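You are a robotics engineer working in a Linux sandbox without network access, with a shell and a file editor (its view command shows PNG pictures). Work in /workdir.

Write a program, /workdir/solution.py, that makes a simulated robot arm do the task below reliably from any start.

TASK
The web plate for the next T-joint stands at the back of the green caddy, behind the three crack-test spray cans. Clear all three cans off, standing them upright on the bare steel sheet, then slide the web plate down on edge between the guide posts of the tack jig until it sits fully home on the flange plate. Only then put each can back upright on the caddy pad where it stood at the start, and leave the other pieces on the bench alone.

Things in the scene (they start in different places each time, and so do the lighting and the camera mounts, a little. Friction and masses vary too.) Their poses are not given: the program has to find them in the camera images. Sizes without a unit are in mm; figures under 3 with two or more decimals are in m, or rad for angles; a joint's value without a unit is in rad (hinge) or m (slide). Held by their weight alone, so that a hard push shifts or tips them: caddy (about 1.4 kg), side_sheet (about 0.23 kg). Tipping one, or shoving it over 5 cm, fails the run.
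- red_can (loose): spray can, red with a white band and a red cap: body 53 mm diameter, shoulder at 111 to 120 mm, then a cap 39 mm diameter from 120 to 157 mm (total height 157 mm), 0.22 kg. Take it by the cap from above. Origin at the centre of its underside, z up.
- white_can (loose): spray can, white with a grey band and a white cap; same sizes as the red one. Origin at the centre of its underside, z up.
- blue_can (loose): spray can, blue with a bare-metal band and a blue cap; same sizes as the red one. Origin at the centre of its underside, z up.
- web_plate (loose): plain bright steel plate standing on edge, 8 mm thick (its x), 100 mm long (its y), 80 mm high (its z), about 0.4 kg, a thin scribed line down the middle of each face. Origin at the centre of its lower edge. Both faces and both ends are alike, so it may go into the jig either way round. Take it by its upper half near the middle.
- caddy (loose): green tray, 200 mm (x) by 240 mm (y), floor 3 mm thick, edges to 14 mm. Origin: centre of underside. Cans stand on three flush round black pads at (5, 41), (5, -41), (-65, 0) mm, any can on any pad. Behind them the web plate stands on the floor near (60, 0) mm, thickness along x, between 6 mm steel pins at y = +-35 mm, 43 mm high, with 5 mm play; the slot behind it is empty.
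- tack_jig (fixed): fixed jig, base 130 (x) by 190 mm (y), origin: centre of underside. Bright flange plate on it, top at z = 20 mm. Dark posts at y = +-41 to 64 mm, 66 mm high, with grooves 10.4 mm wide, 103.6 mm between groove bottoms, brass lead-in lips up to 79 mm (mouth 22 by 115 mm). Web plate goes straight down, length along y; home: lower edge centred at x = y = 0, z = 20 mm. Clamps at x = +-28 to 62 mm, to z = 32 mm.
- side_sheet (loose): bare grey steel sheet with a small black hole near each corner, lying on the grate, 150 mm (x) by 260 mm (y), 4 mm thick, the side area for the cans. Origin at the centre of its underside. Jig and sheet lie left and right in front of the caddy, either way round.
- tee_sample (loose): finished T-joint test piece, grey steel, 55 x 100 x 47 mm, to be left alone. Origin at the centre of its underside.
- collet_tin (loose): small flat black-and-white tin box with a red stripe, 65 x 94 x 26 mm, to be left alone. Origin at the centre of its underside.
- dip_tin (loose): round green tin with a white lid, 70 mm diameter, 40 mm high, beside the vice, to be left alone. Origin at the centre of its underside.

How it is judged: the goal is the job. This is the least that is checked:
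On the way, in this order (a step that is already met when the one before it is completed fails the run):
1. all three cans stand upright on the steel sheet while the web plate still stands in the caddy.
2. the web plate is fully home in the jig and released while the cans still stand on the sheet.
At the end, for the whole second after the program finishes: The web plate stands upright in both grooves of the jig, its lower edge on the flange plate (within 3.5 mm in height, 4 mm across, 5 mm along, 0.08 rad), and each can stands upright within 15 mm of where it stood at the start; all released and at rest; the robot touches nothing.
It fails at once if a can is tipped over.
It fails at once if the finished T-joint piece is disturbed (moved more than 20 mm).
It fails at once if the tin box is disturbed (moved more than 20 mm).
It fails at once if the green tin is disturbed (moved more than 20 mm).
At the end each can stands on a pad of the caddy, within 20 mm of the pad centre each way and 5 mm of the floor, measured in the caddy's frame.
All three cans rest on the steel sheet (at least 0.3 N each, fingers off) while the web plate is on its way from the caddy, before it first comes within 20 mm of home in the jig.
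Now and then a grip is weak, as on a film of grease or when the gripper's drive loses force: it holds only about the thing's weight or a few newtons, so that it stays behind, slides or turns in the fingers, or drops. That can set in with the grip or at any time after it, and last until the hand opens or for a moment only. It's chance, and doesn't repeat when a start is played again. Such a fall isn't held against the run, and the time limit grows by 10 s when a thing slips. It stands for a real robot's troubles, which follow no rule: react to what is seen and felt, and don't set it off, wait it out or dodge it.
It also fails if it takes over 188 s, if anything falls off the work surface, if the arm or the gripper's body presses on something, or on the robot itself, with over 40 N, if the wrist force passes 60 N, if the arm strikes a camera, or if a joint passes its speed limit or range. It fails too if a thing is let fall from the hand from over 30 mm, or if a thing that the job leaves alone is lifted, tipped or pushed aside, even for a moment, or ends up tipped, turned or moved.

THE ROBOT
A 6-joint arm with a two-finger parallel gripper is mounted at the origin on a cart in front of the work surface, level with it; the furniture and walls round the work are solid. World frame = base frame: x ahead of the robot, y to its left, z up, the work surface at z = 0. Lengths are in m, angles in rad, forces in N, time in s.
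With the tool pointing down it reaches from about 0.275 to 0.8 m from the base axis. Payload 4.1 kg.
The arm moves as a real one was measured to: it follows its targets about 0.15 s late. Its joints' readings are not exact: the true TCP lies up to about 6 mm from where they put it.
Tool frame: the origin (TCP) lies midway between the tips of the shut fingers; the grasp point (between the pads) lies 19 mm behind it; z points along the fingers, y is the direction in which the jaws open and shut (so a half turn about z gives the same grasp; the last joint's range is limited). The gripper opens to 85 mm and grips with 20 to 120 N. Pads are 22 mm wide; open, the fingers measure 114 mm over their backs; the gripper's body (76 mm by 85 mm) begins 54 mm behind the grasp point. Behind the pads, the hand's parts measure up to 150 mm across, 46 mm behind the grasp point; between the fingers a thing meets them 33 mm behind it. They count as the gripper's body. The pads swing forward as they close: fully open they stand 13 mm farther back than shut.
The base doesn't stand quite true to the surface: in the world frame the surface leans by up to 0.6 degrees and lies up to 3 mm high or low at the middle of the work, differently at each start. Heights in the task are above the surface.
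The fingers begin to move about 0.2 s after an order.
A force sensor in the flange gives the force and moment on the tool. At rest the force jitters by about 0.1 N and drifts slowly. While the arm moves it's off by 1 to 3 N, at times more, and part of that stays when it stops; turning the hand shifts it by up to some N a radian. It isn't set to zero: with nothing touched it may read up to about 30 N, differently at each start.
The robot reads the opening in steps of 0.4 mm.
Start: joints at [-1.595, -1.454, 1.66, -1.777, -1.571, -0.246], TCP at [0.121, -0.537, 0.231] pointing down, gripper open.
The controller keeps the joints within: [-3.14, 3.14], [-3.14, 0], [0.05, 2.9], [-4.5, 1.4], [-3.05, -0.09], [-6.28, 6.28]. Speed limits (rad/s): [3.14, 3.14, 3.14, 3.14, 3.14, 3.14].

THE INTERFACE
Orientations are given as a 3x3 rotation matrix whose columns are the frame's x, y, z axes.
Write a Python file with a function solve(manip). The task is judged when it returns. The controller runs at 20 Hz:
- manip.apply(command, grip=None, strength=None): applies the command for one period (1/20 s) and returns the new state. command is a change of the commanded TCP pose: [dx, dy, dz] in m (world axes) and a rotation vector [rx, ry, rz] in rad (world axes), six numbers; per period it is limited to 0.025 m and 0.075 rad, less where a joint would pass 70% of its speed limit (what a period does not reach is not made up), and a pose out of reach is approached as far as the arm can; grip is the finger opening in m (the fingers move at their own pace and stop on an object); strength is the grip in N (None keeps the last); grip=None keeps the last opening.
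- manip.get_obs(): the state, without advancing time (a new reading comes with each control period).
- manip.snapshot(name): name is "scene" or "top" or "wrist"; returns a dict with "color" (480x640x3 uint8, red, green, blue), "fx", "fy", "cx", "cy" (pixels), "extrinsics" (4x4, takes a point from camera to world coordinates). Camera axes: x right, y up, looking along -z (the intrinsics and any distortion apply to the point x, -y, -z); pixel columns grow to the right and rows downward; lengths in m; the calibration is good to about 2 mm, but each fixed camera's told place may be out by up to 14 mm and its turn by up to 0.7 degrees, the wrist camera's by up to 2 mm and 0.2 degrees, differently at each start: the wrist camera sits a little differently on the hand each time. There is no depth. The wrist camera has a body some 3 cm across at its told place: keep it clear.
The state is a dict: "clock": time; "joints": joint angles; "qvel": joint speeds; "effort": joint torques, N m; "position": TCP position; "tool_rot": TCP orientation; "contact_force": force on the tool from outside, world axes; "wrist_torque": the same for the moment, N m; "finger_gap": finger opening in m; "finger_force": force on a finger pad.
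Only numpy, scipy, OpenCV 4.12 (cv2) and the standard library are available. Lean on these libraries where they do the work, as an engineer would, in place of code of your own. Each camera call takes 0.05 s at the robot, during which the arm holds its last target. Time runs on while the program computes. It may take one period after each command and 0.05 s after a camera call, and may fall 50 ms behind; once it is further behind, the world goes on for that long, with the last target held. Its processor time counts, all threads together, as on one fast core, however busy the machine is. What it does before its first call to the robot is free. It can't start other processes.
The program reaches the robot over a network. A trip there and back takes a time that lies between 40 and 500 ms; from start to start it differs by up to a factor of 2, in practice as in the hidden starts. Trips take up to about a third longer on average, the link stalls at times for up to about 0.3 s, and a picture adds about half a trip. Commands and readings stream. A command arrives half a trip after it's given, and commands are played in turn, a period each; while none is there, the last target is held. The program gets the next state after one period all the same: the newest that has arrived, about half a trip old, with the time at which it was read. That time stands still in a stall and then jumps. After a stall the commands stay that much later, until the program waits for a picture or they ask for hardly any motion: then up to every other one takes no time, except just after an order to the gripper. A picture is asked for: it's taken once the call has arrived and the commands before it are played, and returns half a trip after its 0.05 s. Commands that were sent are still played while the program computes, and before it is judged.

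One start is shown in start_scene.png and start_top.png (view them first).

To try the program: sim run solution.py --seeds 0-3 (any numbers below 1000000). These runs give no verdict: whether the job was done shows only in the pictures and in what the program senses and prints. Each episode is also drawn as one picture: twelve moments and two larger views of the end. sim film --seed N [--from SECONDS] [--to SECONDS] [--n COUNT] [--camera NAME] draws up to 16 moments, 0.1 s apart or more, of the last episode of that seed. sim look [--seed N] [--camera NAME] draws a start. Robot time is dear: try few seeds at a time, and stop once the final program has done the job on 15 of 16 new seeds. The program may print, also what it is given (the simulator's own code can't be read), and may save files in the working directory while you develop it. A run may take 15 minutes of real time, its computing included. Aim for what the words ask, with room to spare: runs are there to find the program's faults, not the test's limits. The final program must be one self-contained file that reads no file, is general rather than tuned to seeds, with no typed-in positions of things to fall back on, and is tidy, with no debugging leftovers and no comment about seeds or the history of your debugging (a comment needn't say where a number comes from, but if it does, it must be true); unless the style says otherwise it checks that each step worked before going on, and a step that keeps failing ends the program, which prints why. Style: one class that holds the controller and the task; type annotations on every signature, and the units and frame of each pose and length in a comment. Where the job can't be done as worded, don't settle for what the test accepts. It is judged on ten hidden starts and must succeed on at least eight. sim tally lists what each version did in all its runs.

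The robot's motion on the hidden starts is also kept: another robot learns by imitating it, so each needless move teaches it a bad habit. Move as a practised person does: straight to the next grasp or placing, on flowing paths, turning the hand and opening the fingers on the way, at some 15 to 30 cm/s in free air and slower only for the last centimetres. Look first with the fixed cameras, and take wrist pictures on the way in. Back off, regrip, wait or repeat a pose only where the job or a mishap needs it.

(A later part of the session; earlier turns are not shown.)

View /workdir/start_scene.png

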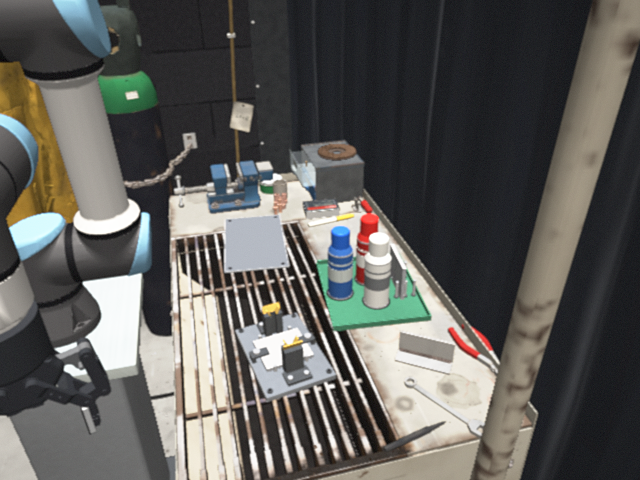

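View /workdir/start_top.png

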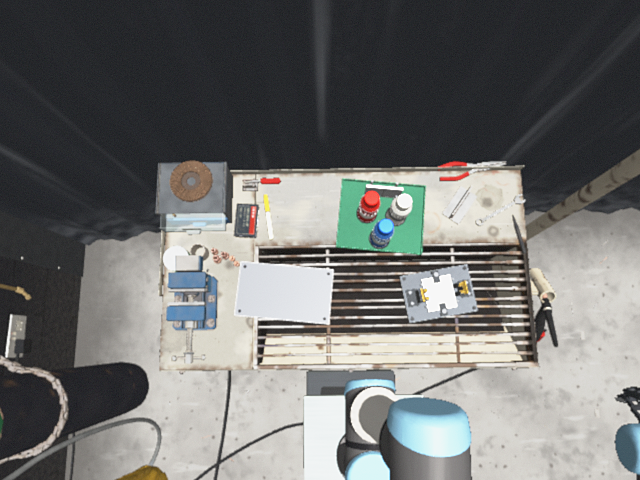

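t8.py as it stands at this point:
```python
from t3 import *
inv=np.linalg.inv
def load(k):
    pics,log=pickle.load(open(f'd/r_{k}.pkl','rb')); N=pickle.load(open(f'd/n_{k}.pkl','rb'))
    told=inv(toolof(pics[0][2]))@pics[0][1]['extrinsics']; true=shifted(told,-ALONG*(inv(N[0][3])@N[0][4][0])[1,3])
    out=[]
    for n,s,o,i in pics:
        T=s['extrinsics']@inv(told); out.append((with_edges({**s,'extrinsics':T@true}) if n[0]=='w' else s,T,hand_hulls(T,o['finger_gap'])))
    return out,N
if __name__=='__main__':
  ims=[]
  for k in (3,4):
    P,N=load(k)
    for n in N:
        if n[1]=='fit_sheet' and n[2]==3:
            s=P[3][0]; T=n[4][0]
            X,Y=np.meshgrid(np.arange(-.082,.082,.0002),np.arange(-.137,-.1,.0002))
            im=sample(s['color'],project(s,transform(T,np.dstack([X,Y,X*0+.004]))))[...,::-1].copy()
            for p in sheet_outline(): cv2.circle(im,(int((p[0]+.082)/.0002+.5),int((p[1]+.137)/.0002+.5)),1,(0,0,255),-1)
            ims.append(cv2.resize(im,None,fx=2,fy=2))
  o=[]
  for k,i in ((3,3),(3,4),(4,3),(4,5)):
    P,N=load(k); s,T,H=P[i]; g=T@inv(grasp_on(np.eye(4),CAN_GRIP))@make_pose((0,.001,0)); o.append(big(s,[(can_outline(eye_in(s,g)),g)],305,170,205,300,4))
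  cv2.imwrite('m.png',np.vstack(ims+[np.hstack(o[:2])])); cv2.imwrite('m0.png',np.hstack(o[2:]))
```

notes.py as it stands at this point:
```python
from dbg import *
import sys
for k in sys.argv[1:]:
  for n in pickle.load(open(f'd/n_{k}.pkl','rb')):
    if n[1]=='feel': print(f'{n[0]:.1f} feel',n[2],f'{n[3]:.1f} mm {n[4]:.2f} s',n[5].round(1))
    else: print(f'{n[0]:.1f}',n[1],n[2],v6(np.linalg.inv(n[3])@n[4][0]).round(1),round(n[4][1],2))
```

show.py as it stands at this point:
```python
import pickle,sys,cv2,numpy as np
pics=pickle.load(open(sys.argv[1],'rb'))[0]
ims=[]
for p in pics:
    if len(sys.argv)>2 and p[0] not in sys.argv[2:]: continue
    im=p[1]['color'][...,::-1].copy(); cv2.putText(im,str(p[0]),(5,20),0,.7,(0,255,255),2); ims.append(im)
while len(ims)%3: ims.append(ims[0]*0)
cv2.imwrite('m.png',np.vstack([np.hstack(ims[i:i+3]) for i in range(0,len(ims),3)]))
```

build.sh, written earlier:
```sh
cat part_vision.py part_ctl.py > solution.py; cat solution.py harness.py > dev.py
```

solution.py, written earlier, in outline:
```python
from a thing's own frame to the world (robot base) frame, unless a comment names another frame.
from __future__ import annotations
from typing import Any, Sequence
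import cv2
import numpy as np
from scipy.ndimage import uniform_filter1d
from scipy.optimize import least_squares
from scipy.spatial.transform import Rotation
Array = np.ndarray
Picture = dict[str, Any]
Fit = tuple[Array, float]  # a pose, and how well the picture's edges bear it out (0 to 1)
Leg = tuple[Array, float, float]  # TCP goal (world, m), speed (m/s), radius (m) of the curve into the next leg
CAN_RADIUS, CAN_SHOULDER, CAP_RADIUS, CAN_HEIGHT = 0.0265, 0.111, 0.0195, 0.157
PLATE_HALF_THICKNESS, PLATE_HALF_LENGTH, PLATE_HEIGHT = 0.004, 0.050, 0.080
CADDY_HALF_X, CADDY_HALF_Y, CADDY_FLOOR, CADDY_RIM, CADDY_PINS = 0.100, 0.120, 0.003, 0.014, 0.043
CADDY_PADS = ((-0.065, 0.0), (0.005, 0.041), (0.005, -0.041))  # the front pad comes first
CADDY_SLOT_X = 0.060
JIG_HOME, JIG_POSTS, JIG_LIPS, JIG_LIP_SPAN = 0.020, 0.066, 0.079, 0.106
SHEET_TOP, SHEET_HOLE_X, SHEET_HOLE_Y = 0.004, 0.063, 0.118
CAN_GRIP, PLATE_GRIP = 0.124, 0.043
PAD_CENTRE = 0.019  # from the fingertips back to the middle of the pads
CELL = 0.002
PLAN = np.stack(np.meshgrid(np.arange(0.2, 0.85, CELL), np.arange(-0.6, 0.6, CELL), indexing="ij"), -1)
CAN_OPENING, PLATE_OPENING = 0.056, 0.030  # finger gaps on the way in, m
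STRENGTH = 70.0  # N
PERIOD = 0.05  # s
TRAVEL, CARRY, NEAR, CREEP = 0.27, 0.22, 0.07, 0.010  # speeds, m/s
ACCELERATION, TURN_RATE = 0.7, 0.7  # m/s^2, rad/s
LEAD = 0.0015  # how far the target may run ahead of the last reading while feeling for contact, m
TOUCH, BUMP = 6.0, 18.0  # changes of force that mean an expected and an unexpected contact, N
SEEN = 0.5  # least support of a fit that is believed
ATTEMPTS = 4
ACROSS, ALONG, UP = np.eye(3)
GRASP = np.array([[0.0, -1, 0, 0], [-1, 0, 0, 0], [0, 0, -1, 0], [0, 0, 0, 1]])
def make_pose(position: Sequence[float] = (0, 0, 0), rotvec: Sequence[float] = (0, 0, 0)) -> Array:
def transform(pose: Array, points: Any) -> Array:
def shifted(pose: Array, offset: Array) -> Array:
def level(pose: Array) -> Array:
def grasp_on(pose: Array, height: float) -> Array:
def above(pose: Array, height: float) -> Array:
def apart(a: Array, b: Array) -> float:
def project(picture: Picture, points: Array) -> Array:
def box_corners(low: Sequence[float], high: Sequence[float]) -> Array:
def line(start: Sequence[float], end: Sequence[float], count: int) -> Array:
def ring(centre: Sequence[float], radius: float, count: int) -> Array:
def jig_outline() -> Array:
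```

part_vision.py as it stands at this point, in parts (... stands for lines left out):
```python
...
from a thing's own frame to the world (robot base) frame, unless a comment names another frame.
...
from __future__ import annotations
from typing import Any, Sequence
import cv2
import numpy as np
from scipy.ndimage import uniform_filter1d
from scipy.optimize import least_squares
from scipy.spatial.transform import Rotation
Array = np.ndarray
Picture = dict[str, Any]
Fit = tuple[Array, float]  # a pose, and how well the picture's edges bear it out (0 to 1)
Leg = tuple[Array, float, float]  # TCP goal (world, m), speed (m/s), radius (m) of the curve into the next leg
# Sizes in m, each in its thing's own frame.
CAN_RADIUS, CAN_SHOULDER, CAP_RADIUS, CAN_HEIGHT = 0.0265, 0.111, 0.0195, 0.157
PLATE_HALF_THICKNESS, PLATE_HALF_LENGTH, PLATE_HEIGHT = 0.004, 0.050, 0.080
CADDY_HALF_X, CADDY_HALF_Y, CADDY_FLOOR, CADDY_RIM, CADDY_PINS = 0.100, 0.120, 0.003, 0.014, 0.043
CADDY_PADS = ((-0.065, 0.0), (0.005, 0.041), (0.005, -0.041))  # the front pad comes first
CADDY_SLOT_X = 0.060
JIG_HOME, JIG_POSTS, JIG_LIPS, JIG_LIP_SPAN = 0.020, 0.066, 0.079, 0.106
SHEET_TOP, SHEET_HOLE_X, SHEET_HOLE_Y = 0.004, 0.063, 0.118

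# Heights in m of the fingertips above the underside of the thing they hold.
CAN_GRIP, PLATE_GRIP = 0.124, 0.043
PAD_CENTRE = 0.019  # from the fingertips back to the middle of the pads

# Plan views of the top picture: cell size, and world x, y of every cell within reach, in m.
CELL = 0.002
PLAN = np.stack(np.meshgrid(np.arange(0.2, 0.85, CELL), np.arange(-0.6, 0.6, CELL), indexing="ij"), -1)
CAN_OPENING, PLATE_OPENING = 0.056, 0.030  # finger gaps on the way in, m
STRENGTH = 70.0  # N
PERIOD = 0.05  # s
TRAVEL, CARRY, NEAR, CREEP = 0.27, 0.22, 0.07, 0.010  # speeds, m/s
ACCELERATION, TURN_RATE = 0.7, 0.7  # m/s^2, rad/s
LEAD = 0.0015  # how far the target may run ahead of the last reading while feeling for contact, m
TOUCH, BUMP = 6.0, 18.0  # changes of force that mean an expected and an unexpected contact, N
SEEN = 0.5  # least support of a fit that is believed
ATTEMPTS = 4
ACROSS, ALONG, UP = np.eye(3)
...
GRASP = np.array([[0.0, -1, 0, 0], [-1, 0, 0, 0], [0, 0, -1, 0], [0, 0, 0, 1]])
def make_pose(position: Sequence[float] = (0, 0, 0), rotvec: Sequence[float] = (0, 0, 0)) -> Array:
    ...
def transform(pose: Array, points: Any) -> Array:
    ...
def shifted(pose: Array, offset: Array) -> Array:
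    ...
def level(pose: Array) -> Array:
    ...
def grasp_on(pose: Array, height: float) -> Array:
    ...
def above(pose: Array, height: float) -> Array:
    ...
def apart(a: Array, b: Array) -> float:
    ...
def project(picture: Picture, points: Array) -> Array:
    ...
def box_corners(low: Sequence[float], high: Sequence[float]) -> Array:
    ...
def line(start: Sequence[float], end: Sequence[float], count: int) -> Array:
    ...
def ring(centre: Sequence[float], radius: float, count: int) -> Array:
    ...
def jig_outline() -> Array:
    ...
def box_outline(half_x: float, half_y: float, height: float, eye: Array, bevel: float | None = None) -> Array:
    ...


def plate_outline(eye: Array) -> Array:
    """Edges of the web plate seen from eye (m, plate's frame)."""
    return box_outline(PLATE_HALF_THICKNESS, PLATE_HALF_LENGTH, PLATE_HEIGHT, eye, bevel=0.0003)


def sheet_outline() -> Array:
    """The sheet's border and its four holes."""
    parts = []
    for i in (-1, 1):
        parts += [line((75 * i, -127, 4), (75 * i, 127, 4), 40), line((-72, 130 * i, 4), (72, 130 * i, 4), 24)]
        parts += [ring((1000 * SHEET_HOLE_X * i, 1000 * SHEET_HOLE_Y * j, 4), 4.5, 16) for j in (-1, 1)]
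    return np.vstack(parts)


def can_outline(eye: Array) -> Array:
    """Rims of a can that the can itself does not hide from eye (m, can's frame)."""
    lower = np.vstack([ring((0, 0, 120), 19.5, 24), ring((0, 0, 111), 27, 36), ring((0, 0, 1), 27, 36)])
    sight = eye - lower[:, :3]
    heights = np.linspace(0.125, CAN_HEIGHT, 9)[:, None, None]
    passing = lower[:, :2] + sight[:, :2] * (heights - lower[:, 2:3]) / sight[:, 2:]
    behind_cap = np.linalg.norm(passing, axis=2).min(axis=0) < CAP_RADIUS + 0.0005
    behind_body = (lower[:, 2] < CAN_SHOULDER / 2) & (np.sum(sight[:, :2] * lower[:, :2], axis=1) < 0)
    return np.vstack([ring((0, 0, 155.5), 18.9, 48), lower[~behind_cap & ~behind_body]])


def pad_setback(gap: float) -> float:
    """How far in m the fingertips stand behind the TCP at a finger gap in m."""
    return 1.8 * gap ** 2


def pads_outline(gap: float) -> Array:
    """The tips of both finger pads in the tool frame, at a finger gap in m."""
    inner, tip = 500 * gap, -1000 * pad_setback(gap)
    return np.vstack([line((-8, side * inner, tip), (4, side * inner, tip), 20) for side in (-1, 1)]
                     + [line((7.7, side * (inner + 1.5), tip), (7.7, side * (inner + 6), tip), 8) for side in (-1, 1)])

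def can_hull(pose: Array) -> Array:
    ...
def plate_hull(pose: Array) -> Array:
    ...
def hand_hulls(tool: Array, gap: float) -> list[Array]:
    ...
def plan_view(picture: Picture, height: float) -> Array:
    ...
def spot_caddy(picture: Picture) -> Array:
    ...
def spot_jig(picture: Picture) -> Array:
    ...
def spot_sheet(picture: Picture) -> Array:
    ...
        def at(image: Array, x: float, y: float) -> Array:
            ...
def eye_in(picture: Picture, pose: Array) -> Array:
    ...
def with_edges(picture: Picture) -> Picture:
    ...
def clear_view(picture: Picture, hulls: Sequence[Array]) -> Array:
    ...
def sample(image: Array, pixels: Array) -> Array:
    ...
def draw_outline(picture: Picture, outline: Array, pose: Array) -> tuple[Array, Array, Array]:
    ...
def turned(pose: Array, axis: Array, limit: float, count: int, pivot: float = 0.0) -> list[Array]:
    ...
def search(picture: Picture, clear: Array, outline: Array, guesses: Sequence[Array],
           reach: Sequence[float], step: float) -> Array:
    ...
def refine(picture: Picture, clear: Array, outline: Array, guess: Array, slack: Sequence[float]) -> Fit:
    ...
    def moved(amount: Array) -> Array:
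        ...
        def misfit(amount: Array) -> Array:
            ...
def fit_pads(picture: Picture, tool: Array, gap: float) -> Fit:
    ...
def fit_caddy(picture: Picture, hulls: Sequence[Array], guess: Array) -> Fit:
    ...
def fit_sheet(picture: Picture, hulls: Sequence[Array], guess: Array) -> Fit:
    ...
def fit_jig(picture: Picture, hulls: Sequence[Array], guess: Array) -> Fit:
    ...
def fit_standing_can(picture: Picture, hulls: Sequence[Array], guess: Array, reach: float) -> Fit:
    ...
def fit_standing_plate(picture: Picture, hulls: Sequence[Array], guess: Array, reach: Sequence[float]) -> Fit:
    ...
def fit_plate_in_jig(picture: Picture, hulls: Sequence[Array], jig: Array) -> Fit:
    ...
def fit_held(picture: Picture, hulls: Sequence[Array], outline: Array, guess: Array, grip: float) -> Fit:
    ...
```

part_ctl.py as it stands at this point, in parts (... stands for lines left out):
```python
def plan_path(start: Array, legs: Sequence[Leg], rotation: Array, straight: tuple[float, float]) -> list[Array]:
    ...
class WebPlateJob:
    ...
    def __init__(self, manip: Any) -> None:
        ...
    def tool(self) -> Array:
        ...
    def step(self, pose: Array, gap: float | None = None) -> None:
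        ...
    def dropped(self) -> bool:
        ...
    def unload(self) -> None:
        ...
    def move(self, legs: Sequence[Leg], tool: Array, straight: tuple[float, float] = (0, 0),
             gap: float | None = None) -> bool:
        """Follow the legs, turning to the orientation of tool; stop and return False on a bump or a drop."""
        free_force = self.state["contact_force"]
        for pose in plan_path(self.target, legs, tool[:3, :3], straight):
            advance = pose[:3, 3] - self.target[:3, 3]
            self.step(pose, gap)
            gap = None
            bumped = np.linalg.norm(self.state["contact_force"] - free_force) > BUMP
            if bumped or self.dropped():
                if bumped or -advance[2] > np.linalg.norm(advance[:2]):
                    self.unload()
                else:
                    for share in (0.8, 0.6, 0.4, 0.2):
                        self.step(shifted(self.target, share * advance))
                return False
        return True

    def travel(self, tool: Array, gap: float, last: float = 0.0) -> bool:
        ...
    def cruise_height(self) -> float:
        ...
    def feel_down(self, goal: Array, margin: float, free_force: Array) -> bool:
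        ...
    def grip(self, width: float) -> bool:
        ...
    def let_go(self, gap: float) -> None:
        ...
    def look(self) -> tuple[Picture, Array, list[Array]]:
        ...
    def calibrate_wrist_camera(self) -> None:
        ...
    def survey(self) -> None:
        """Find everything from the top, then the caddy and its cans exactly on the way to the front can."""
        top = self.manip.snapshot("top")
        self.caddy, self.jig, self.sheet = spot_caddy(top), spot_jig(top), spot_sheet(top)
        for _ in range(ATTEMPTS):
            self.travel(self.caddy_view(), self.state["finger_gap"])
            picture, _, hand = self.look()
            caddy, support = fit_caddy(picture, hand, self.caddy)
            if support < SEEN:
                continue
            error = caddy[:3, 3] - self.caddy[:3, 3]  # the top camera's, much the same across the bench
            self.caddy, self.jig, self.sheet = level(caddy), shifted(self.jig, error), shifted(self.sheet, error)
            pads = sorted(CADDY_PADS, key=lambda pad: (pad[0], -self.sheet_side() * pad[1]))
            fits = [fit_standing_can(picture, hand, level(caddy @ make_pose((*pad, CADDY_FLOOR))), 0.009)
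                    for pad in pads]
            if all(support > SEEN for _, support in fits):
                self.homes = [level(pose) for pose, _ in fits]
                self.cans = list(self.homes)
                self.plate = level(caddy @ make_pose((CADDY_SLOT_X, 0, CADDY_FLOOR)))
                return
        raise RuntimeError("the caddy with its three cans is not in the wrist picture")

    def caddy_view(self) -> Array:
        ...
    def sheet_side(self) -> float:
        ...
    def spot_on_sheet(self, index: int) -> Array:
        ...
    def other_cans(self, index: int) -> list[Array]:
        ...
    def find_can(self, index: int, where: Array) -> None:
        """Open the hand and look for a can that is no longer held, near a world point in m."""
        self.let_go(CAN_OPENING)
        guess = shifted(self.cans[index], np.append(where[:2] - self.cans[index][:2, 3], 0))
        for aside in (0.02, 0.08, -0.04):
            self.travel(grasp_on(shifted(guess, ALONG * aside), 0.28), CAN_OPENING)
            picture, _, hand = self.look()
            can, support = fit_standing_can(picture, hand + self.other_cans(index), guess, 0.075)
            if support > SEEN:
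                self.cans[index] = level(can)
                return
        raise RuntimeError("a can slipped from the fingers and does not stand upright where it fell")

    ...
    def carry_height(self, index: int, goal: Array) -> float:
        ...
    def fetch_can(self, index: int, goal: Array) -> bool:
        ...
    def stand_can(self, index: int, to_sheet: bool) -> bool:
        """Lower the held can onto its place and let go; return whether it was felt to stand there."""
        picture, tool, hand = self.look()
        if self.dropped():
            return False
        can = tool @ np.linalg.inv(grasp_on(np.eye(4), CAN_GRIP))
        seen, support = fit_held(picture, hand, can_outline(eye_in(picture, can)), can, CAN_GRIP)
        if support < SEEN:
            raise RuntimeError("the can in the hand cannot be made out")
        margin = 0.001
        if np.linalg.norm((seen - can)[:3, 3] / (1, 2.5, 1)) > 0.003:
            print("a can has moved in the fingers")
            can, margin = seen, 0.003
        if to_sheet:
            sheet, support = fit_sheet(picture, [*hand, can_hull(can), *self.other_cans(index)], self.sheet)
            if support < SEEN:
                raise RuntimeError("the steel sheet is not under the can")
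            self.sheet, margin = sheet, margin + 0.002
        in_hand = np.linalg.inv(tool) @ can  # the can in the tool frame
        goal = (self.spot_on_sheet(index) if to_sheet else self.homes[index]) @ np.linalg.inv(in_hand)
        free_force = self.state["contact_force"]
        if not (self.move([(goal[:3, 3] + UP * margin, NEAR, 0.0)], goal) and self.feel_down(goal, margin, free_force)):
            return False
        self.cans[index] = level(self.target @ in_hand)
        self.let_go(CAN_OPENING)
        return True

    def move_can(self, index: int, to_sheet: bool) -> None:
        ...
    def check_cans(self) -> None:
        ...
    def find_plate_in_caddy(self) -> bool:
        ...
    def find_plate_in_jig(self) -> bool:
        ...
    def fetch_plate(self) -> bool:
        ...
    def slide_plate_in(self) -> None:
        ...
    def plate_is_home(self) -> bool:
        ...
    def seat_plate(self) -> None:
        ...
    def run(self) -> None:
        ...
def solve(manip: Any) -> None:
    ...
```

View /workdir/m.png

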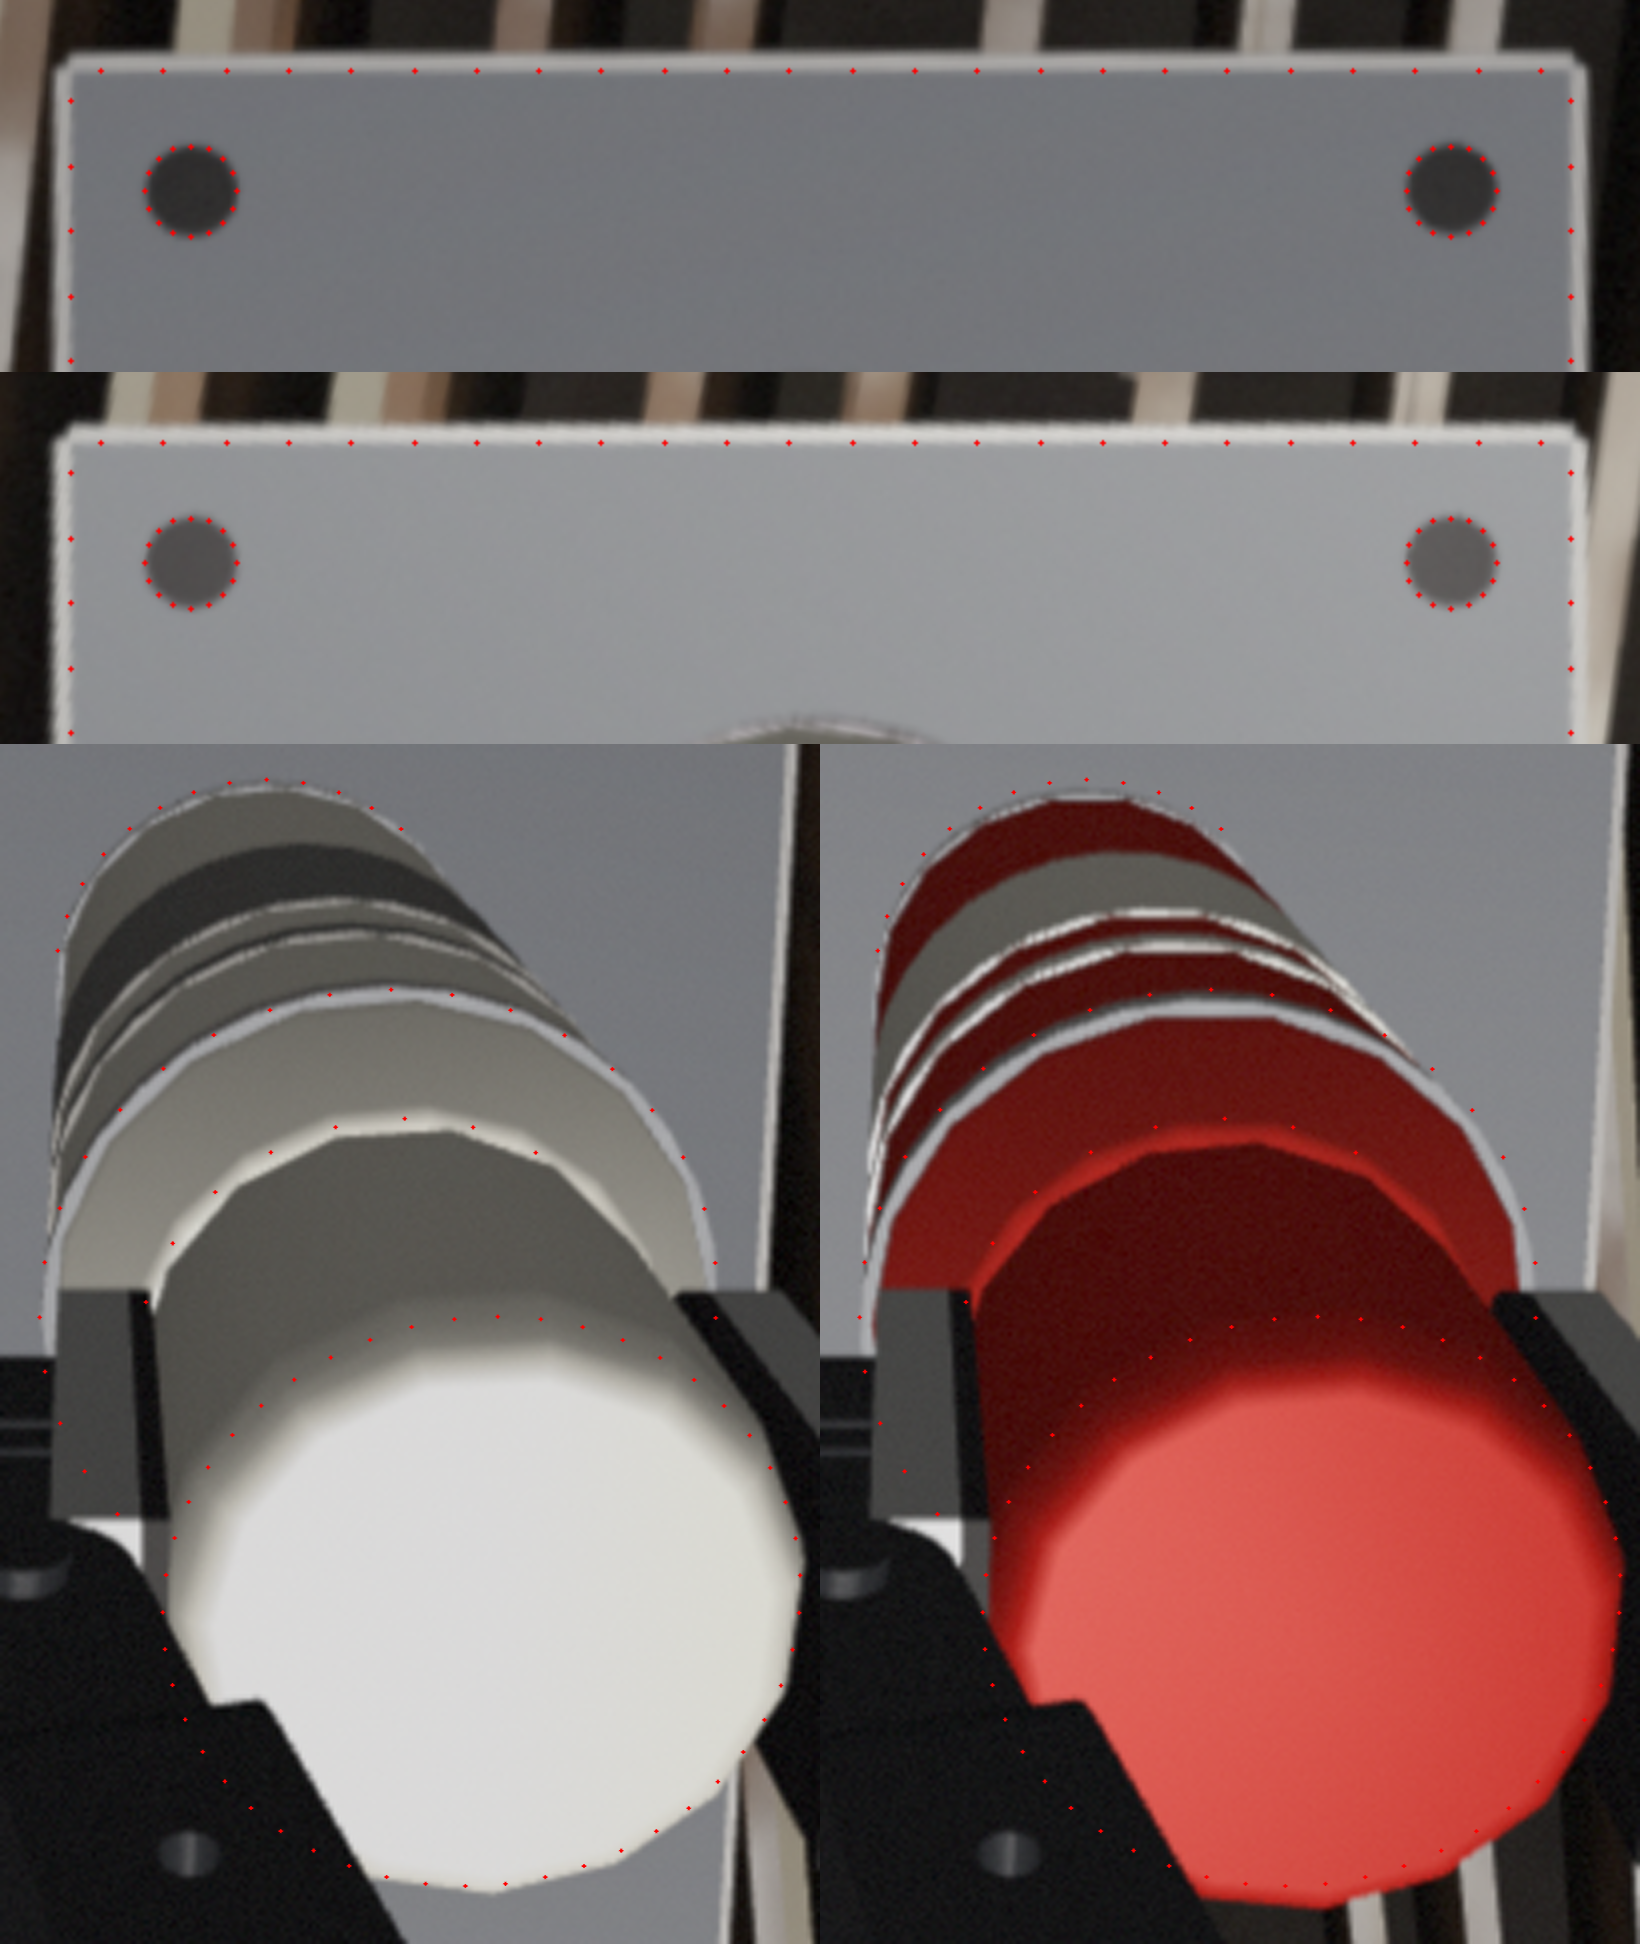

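```bash
cd /workdir; python3 - <<'E'
s=open('part_vision.py').read()
def cut(a,b,new):
    global s
    i=s.index(a); j=s.index(b,i) if b else len(s); s=s[:i]+new+s[j:]
cut('def sheet_outline','def pad_setback','''def sheet_outline() -> Array:
    """Both sides of the sheet's bright border, and its four holes, in mm as measured in wrist pictures."""
    parts = []
    for i in (-1, 1):
        for x, y in ((74.4, 129.4), (76, 131)):
            parts += [line((x * i, -127, 4), (x * i, 127, 4), 26), line((-72, y * i, 4), (72, y * i, 4), 16)]
        parts += [ring((1000 * SHEET_HOLE_X * i, 1000 * SHEET_HOLE_Y * j, 4), 4.5, 20) for j in (-1, 1)]
    return np.vstack(parts)


def can_outline(eye: Array) -> Array:
    """Rims of a can that show from eye (m, can's frame)."""
    def near(rim: Array) -> Array:
        return np.sum((eye[:2] - rim[:, :2]) * rim[:, :2], axis=1) > 0

    # The cap's edge is rounded: its top shows against its near side, and its full width against the background.
    top, cap, base = ring((0, 0, 157), 16.9, 48), ring((0, 0, 155.5), 19.1, 48), ring((0, 0, 1), 26.5, 36)
    shoulder = np.vstack([ring((0, 0, 120), 19.1, 24), ring((0, 0, 111), 26.8, 36)])
    sight = eye - shoulder[:, :3]
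    heights = np.linspace(0.125, CAN_HEIGHT, 9)[:, None, None]
    passing = shoulder[:, :2] + sight[:, :2] * (heights - shoulder[:, 2:3]) / sight[:, 2:]
    beside_cap = np.linalg.norm(passing, axis=2).min(axis=0) > CAP_RADIUS
    return np.vstack([top[near(top)], cap[~near(cap)], shoulder[beside_cap], base[near(base)]])


''')
s=s.replace("0.004, 0.063, 0.118","0.004, 0.0625, 0.1175")
open('part_vision.py','w').write(s)
s=open('part_ctl.py').read()
s=s.replace('''        """Follow the legs, turning to the orientation of tool; stop and return False on a bump or a drop."""
        free_force = self.state["contact_force"]
        for pose in plan_path(self.target, legs, tool[:3, :3], straight):
            advance = pose[:3, 3] - self.target[:3, 3]
            self.step(pose, gap)
            gap = None
''','''        """Follow the legs, turning to the orientation of tool; stop and return False on a bump or a drop.

        A finger gap in m, if given, is ordered on the way, once the fingers have left what they last held.
        """
        free_force, path = self.state["contact_force"], plan_path(self.target, legs, tool[:3, :3], straight)
        for count, pose in enumerate(path):
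            advance = pose[:3, 3] - self.target[:3, 3]
            self.step(pose, gap if count == round(0.4 * len(path)) else None)
''')
cut("        if to_sheet:\n            sheet, support","        in_hand =",'''        if to_sheet and index == 0:
            self.sheet, support = fit_sheet(picture, [*hand, can_hull(can)], self.sheet)
            if support < SEEN:
                raise RuntimeError("the steel sheet is not under the can")
        if to_sheet:
            margin += 0.0015
''')
s=s.replace('''        self.cans[index] = level(self.target @ in_hand)
''','''        self.cans[index] = level(self.target @ in_hand)
        if to_sheet and can is not seen:
            self.sheet = shifted(self.sheet, UP * (self.target[2, 3] - goal[2, 3]))
''')
open('part_ctl.py','w').write(s)
E
sh build.sh
cat > t9.py <<'E'
from t8 import *
from solution import *
import sys
for k in sys.argv[1:]:
    P,N=load(k)
    for n in N:
        if n[1]=='feel': print('feel',n[3]); continue
        s,T,H=P[n[2]]; g=n[3]
        if n[1]=='fit_held' and T[2,3]<.15+.01 and abs((inv(g)@T)[2,3]-CAN_GRIP)<.01: f=fit_held(s,H,can_outline(eye_in(s,g)),g,CAN_GRIP); can=f[0]
        elif n[1]=='fit_sheet' and n[2]==3: f=fit_sheet(s,H+[can_hull(can)],g)
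        elif n[1]=='fit_standing_can': f=fit_standing_can(s,H,g,.009)
        else: continue
        print(k,n[1],v6(inv(g)@f[0]).round(1),round(f[1],2),'   was',v6(inv(g)@n[4][0]).round(1))
E
python3 t9.py 3 4
```

```text
3 fit_standing_can [ 2.9 -0.4  0.4 -0.  -0.  -0. ] 0.9    was [ 2.3  0.  -0.1  0.  -0.  -0. ]
3 fit_standing_can [ 1.  -0.1  0.5  0.   0.   0. ] 0.88    was [ 1.1  0.1  0.3 -0.   0.   0. ]
3 fit_standing_can [ 1.2  0.1 -0.1 -0.   0.  -0. ] 0.9    was [1.1 0.2 0.  0.  0.  0. ]
3 fit_held [0.  2.2 1.1 0.8 0.  0. ] 0.9    was [-0.   2.9 -0.6  0.4 -0.   0. ]
3 fit_sheet [-0.8  4.6 -0.8  0.1  0.  -0.1] 0.98    was [-1.   5.4 -3.5  0.1  0.  -0.1]
feel 2.791471768292725
3 fit_held [-0.   3.2 -0.5  0.1 -0.  -0. ] 0.95    was [-0.   3.8 -0.6  0.2 -0.  -0. ]
feel -4.100182797461632
3 fit_held [-0.   2.6  0.2  0.1 -0.  -0. ] 0.93    was [-0.   3.   0.1  0.1 -0.  -0. ]
feel 1.928424948959548
4 fit_standing_can [-0.6 -0.2 -0.1  0.   0.  -0. ] 0.89    was [-0.8  0.2 -0.3  0.   0.  -0. ]
4 fit_standing_can [-0.6 -0.1  0.3 -0.   0.  -0. ] 0.86    was [-0.6 -0.1  0.4 -0.   0.  -0. ]
4 fit_standing_can [ 0.3 -1.2 -0.1  0.   0.  -0. ] 0.87    was [ 0.2 -1.2 -0.2  0.   0.  -0. ]
4 fit_held [0.  1.6 0.9 0.8 0.  0. ] 0.9    was [0.  2.3 1.2 1.  0.  0. ]
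4 fit_sheet [-0.3  6.6 -1.5  0.   0.  -1.3] 0.96    was [-0.7  7.5 -4.1  0.   0.  -1.3]
feel 2.939918279761866
4 fit_held [ 0.   2.8  0.2  0.2 -0.  -0. ] 0.87    was [0.  2.9 1.3 0.6 0.  0. ]
feel -1.4311567961758227
4 fit_held [0.  2.  1.9 0.7 0.  0. ] 0.86    was [0.  2.8 2.3 1.1 0.  0. ]
feel 2.0959351788826934
```

```bash
cd /workdir; python3 - <<'E'
s=open('part_ctl.py').read()
a=s.index("        margin = 0.001\n"); b=s.index("        if to_sheet and index == 0")
s=s[:a]+'''        _, swung, sunk = -(np.linalg.inv(can) @ seen)[:3, 3]
        margin = max(0.001, sunk + 0.002)
        if abs(sunk) > 0.003 or abs(swung) > 0.007:
            print("a can has moved in the fingers")
            can, margin = seen, 0.003
'''+s[b:]
s=s.replace("margin += 0.0015","margin += 0.001")
open('part_ctl.py','w').write(s)
E
sh build.sh; sim run dev.py --seeds 2-5; python3 notes.py 5
```

```text
seed 2: ran (59.32 s, 1.02 s of it while the program computed)
  peaks (forces smoothed over 0.04 s; joint_speed as a share of its limit): {'wrist_N': 21.95, 'joint_speed': 0.25}
  printed:
    done: the web plate is home and the cans are back on their pads
    log 6 snap 0.21 min support 0.80 touch 0.5 -0.1 -0.8 -0.7 0.6 0.6 0.6
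seed 3: ran (58.27 s, 0.95 s of it while the program computed)
  peaks (forces smoothed over 0.04 s; joint_speed as a share of its limit): {'wrist_N': 17.74, 'joint_speed': 0.23}
  printed:
    done: the web plate is home and the cans are back on their pads
    log 5 snap 0.22 min support 0.81 touch 0.5 -1.1 0.4 -0.5 0.6 0.6 0.6
seed 4: ran (63.98 s, 1.12 s of it while the program computed)
  peaks (forces smoothed over 0.04 s; joint_speed as a share of its limit): {'wrist_N': 19.8, 'joint_speed': 0.26}
  printed:
    done: the web plate is home and the cans are back on their pads
    log 8 snap 0.37 min support 0.78 touch 0.1 -0.8 -0.2 -1.2 0.6 0.7 0.8
seed 5: ran (67.19 s, 1.02 s of it while the program computed)
  peaks (forces smoothed over 0.04 s; joint_speed as a share of its limit): {'wrist_N': 19.22, 'joint_speed': 0.25}
  printed:
    a can has moved in the fingers
    a can has moved in the fingers
    a can did not come to rest in the hand; looking for it
    a can has moved in the fingers
    done: the web plate is home and the cans are back on their pads
    log 7 snap 0.23 min support 0.58 touch 0.1 -1.7 4.9 0.3 -6.2! 0.8 0.5 0.5
seed 2 drawn, picture: /workdir/pics/film_12_2.png
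seed 3 drawn, picture: /workdir/pics/film_12_3.png
seed 4 drawn, picture: /workdir/pics/film_12_4.png
seed 5 drawn, picture: /workdir/pics/film_12_5.png
4 run
0.2 fit_pads 0 [ 1.   0.1 -1.   0.   0.  -0. ] 0.97
3.8 fit_caddy 2 [-6.1  8.8 -5.9  0.6  0.5 -0.5] 0.96
3.8 fit_standing_can 2 [-0.6 -0.2 -0.1  0.   0.   0. ] 0.89
3.8 fit_standing_can 2 [-0.6 -0.1  0.3 -0.   0.   0. ] 0.86
3.9 fit_standing_can 2 [ 0.2 -1.2 -0.   0.   0.   0. ] 0.88
8.2 fit_held 3 [0.  2.1 0.7 0.8 0.  0. ] 0.91
8.3 fit_sheet 3 [ 0.1  6.1 -1.5  0.   0.  -1.4] 0.96
9.7 feel True 0.5 mm 0.81 s [-1.2  1.2 11.1]
15.4 fit_held 4 [ 0.   2.8  0.3  0.2 -0.  -0. ] 0.86
17.0 feel True -1.1 mm 1.09 s [-2.3  0.2  9.4]
22.6 fit_held 5 [0.  2.  1.7 0.6 0.  0. ] 0.88
23.8 feel True 0.4 mm 0.74 s [-2.   1.2 12.8]
26.6 fit_standing_plate 6 [-0.6  0.9  2.1  0.1  0.6  0. ] 0.96
30.9 fit_held 7 [-0.   0.2 -0.7  0.1 -0.  -0. ] 0.81
31.0 fit_jig 7 [ 3.1 -1.6 -0.7 -0.2 -0.  -0.8] 0.9
33.5 feel True -0.5 mm 1.05 s [-2.6 -0.6 10. ]
35.2 fit_jig 8 [-0.3 -0.2 -0.1 -0.  -0.1 -0. ] 0.85
35.2 fit_standing_plate 8 [-1.1  0.2 -1.   0.2  0.2  0.1] 0.81
35.2 fit_plate_in_jig 8 [-1.1  0.2 19.   0.2  0.2  0.1] 0.81
40.4 fit_held 9 [ 0.   0.5  1.   0.4  0.  -0. ] 0.89
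41.5 feel True 0.6 mm 0.60 s [-2.   1.1 12.5]
47.1 fit_held 10 [0.  2.1 1.4 0.9 0.  0. ] 0.87
48.2 feel True 0.6 mm 0.50 s [-2.5  1.9 10.7]
54.0 fit_held 11 [0.  0.3 0.2 0.7 0.  0. ] 0.88
55.2 feel True 0.6 mm 0.65 s [-1.6  1.6  8.5]
56.9 fit_standing_can 12 [ 0.  -0.8  0.   0.   0.   0. ] 0.88
56.9 fit_standing_can 12 [-0.6 -0.1  0.3 -0.   0.   0. ] 0.88
56.9 fit_standing_can 12 [-0.1 -0.1 -0.  -0.   0.  -0. ] 0.87
```

```bash
cd /workdir; python3 notes.py 7; python3 show.py d/r_7.pkl; python3 - <<'E'
import pickle,numpy as np
pics,log=pickle.load(open('d/r_7.pkl','rb'))
prev=None
for p,g,s,o in log:
    k=(round(o['finger_gap']*1000),round(o['finger_force']/10))
    if k!=prev and o['finger_gap']<.04: print(f"{o['clock']:.2f} z{o['position'][2]*1000:.0f} gap {o['finger_gap']*1000:.1f} f {o['finger_force']:.0f}",end=' | ')
    prev=k
E
```

View /workdir/m.png

```text
0.2 fit_pads 0 [ 2.3  0.6  0.5  0.   0.  -0. ] 0.97
4.2 fit_caddy 2 [ 0.  -2.6 -6.4 -0.1  0.6 -0.4] 0.95
4.2 fit_standing_can 2 [ 1.4 -0.9 -0.3  0.   0.  -0. ] 0.85
4.2 fit_standing_can 2 [ 0.7  0.4 -0.2  0.   0.   0. ] 0.89
4.2 fit_standing_can 2 [ 0.1 -0.1  0.2  0.   0.  -0. ] 0.87
8.6 fit_held 3 [0.  2.8 0.7 0.8 0.  0. ] 0.86
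8.7 fit_sheet 3 [-6.  -2.9  3.4 -0.   0.1 -0.6] 0.96
10.1 feel True 0.1 mm 0.90 s [-2.6  0.5 11.4]
16.0 fit_held 4 [-0.   3.1  1.6  0.9  0.   0. ] 0.8
17.7 feel True -1.7 mm 1.20 s [-2.6  0.1 13.7]
23.6 fit_held 5 [ 0.  12.   3.5  5.  -0.  -0. ] 0.79
24.4 feel True 4.9 mm 0.30 s [-4.6 -0.1 17.2]
27.3 fit_standing_plate 6 [ 0.5  1.4 -1.2  0.1  0.7  0.2] 0.95
31.9 fit_held 7 [-0.   0.7  2.6  0.4 -0.  -0. ] 0.92
32.0 fit_jig 7 [-1.2 -2.8 -2.1  0.7  0.6 -0.1] 0.92
34.4 feel True 0.3 mm 0.90 s [-0.7  1.6 12.9]
36.2 fit_jig 8 [-0.4  0.2  0.1  0.1  0.2  0. ] 0.88
36.2 fit_standing_plate 8 [-1.1 -0.2  0.1 -0.   0.1 -0.2] 0.81
36.2 fit_plate_in_jig 8 [-1.1 -0.2 20.1 -0.   0.1 -0.2] 0.81
41.6 fit_held 9 [  0.   -6.8 -18.3  -0.2   0.   -0. ] 0.58
43.7 feel False -6.2 mm 1.80 s [-0.5 -0.1 -0.4]
45.5 fit_standing_can 10 [  3.3 -11.8  -0.    0.    0.   -0. ] 0.76
48.5 fit_held 11 [-0.   4.5 -7.2  0.7  0.   0. ] 0.84
49.8 feel True 0.8 mm 0.85 s [-1.8 -0.9 10.4]
55.8 fit_held 12 [0.  3.2 1.5 0.6 0.  0. ] 0.76
56.9 feel True 0.5 mm 0.55 s [-1.6 -1.2 11.7]
62.9 fit_held 13 [0.  2.6 0.4 0.4 0.  0. ] 0.82
64.0 feel True 0.5 mm 0.70 s [-2.6 -0.  10.1]
65.8 fit_standing_can 14 [ 0.6 -0.5  0.2 -0.  -0.  -0. ] 0.86
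65.8 fit_standing_can 14 [-0.   0.4 -0.1 -0.   0.  -0. ] 0.89
65.8 fit_standing_can 14 [-1.8 -3.4  0.2  0.   0.  -0. ] 0.83
5.93 z121 gap 39.1 f 0 | 5.98 z121 gap 37.7 f 70 | 13.44 z120 gap 39.1 f 0 | 13.49 z121 gap 37.7 f 70 | 21.08 z121 gap 39.1 f 2 | 21.13 z121 gap 37.7 f 70 | 26.12 z186 gap 39.1 f 0 | 26.17 z186 gap 31.7 f 0 | 26.22 z186 gap 29.9 f 0 | 28.65 z38 gap 27.5 f 0 | 28.70 z38 gap 20.4 f 0 | 28.75 z38 gap 13.0 f 0 | 28.80 z38 gap 7.0 f 68 | 34.77 z52 gap 9.5 f 0 | 34.82 z52 gap 16.9 f 0 | 34.87 z52 gap 24.3 f 0 | 34.92 z52 gap 31.7 f 0 | 34.97 z52 gap 39.1 f 0 | 38.98 z128 gap 39.1 f 1 | 39.02 z129 gap 37.3 f 69 | 44.02 z133 gap 39.8 f 0 | 47.22 z128 gap 39.1 f 0 | 47.27 z129 gap 37.3 f 70 | 50.15 z129 gap 39.8 f 0 | 53.10 z123 gap 39.1 f 0 | 53.15 z124 gap 37.7 f 69 | 60.22 z125 gap 39.1 f 0 | 60.27 z125 gap 37.7 f 70 |
```

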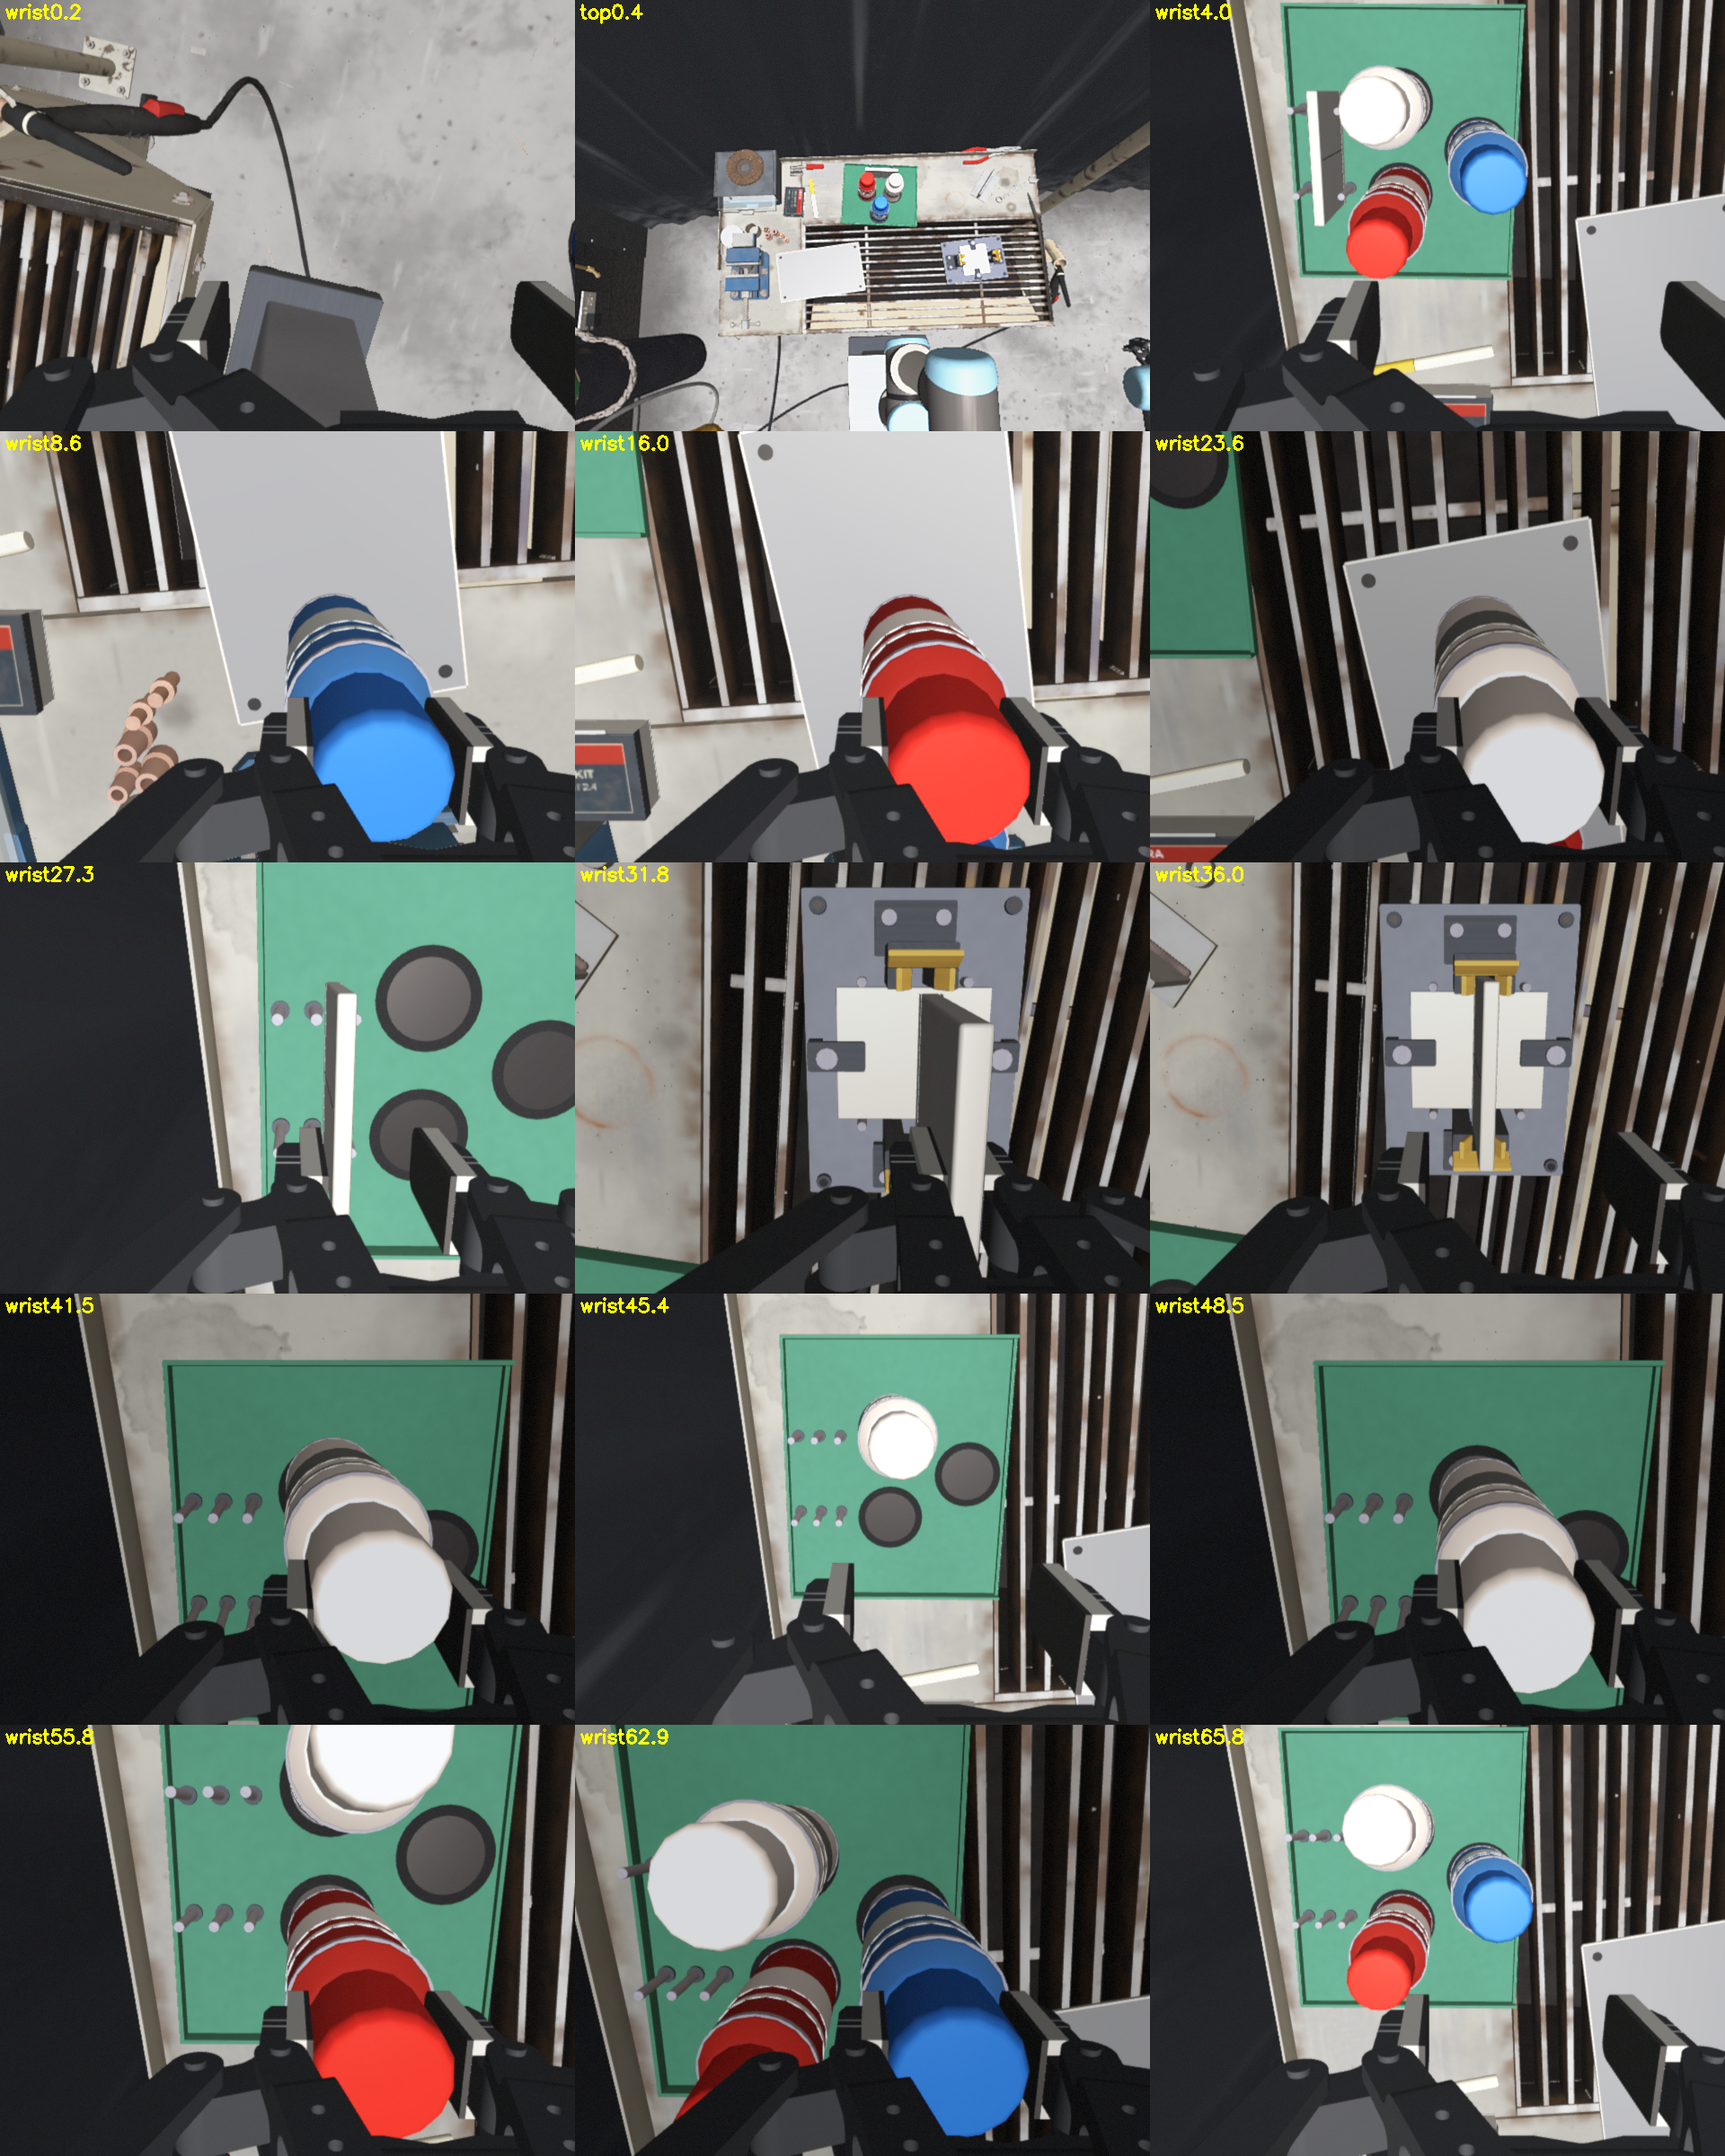

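```bash
cd /workdir; cat > t10.py <<'E'
from t8 import *
from solution import *
rows=[]
for k in (5,6,7,8):
    P,N=load(k)
    for n in N:
        if n[1]=='fit_held' and n[2] in (3,4,12,13,10,11) and abs((inv(n[3])@P[n[2]][1])[2,3]-CAN_GRIP)<.01 and not(k==7 and n[2]==11):
            s=P[n[2]][0]; g=n[4][0]; e=eye_in(s,g); a=np.arctan2(e[1],e[0])+np.linspace(-.4,.4,30)
            Z,A=np.meshgrid(np.arange(-20,125,.125)/1000,a)
            rows.append(sample(s['color'],project(s,transform(g,np.dstack([.0265*np.cos(A),.0265*np.sin(A),Z]))))[...,::-1])
im=np.vstack(rows+[np.zeros((30,1160,3),'u1')]).copy()
for z in range(-20,125,10): cv2.line(im,((z+20)*8,0),((z+20)*8,2000),(0,255,0)); cv2.putText(im,str(z),((z+20)*8+2,len(im)-8),0,.5,(0,255,255))
cv2.imwrite('m.png',im)
E
python3 t10.py
```

View /workdir/m.png

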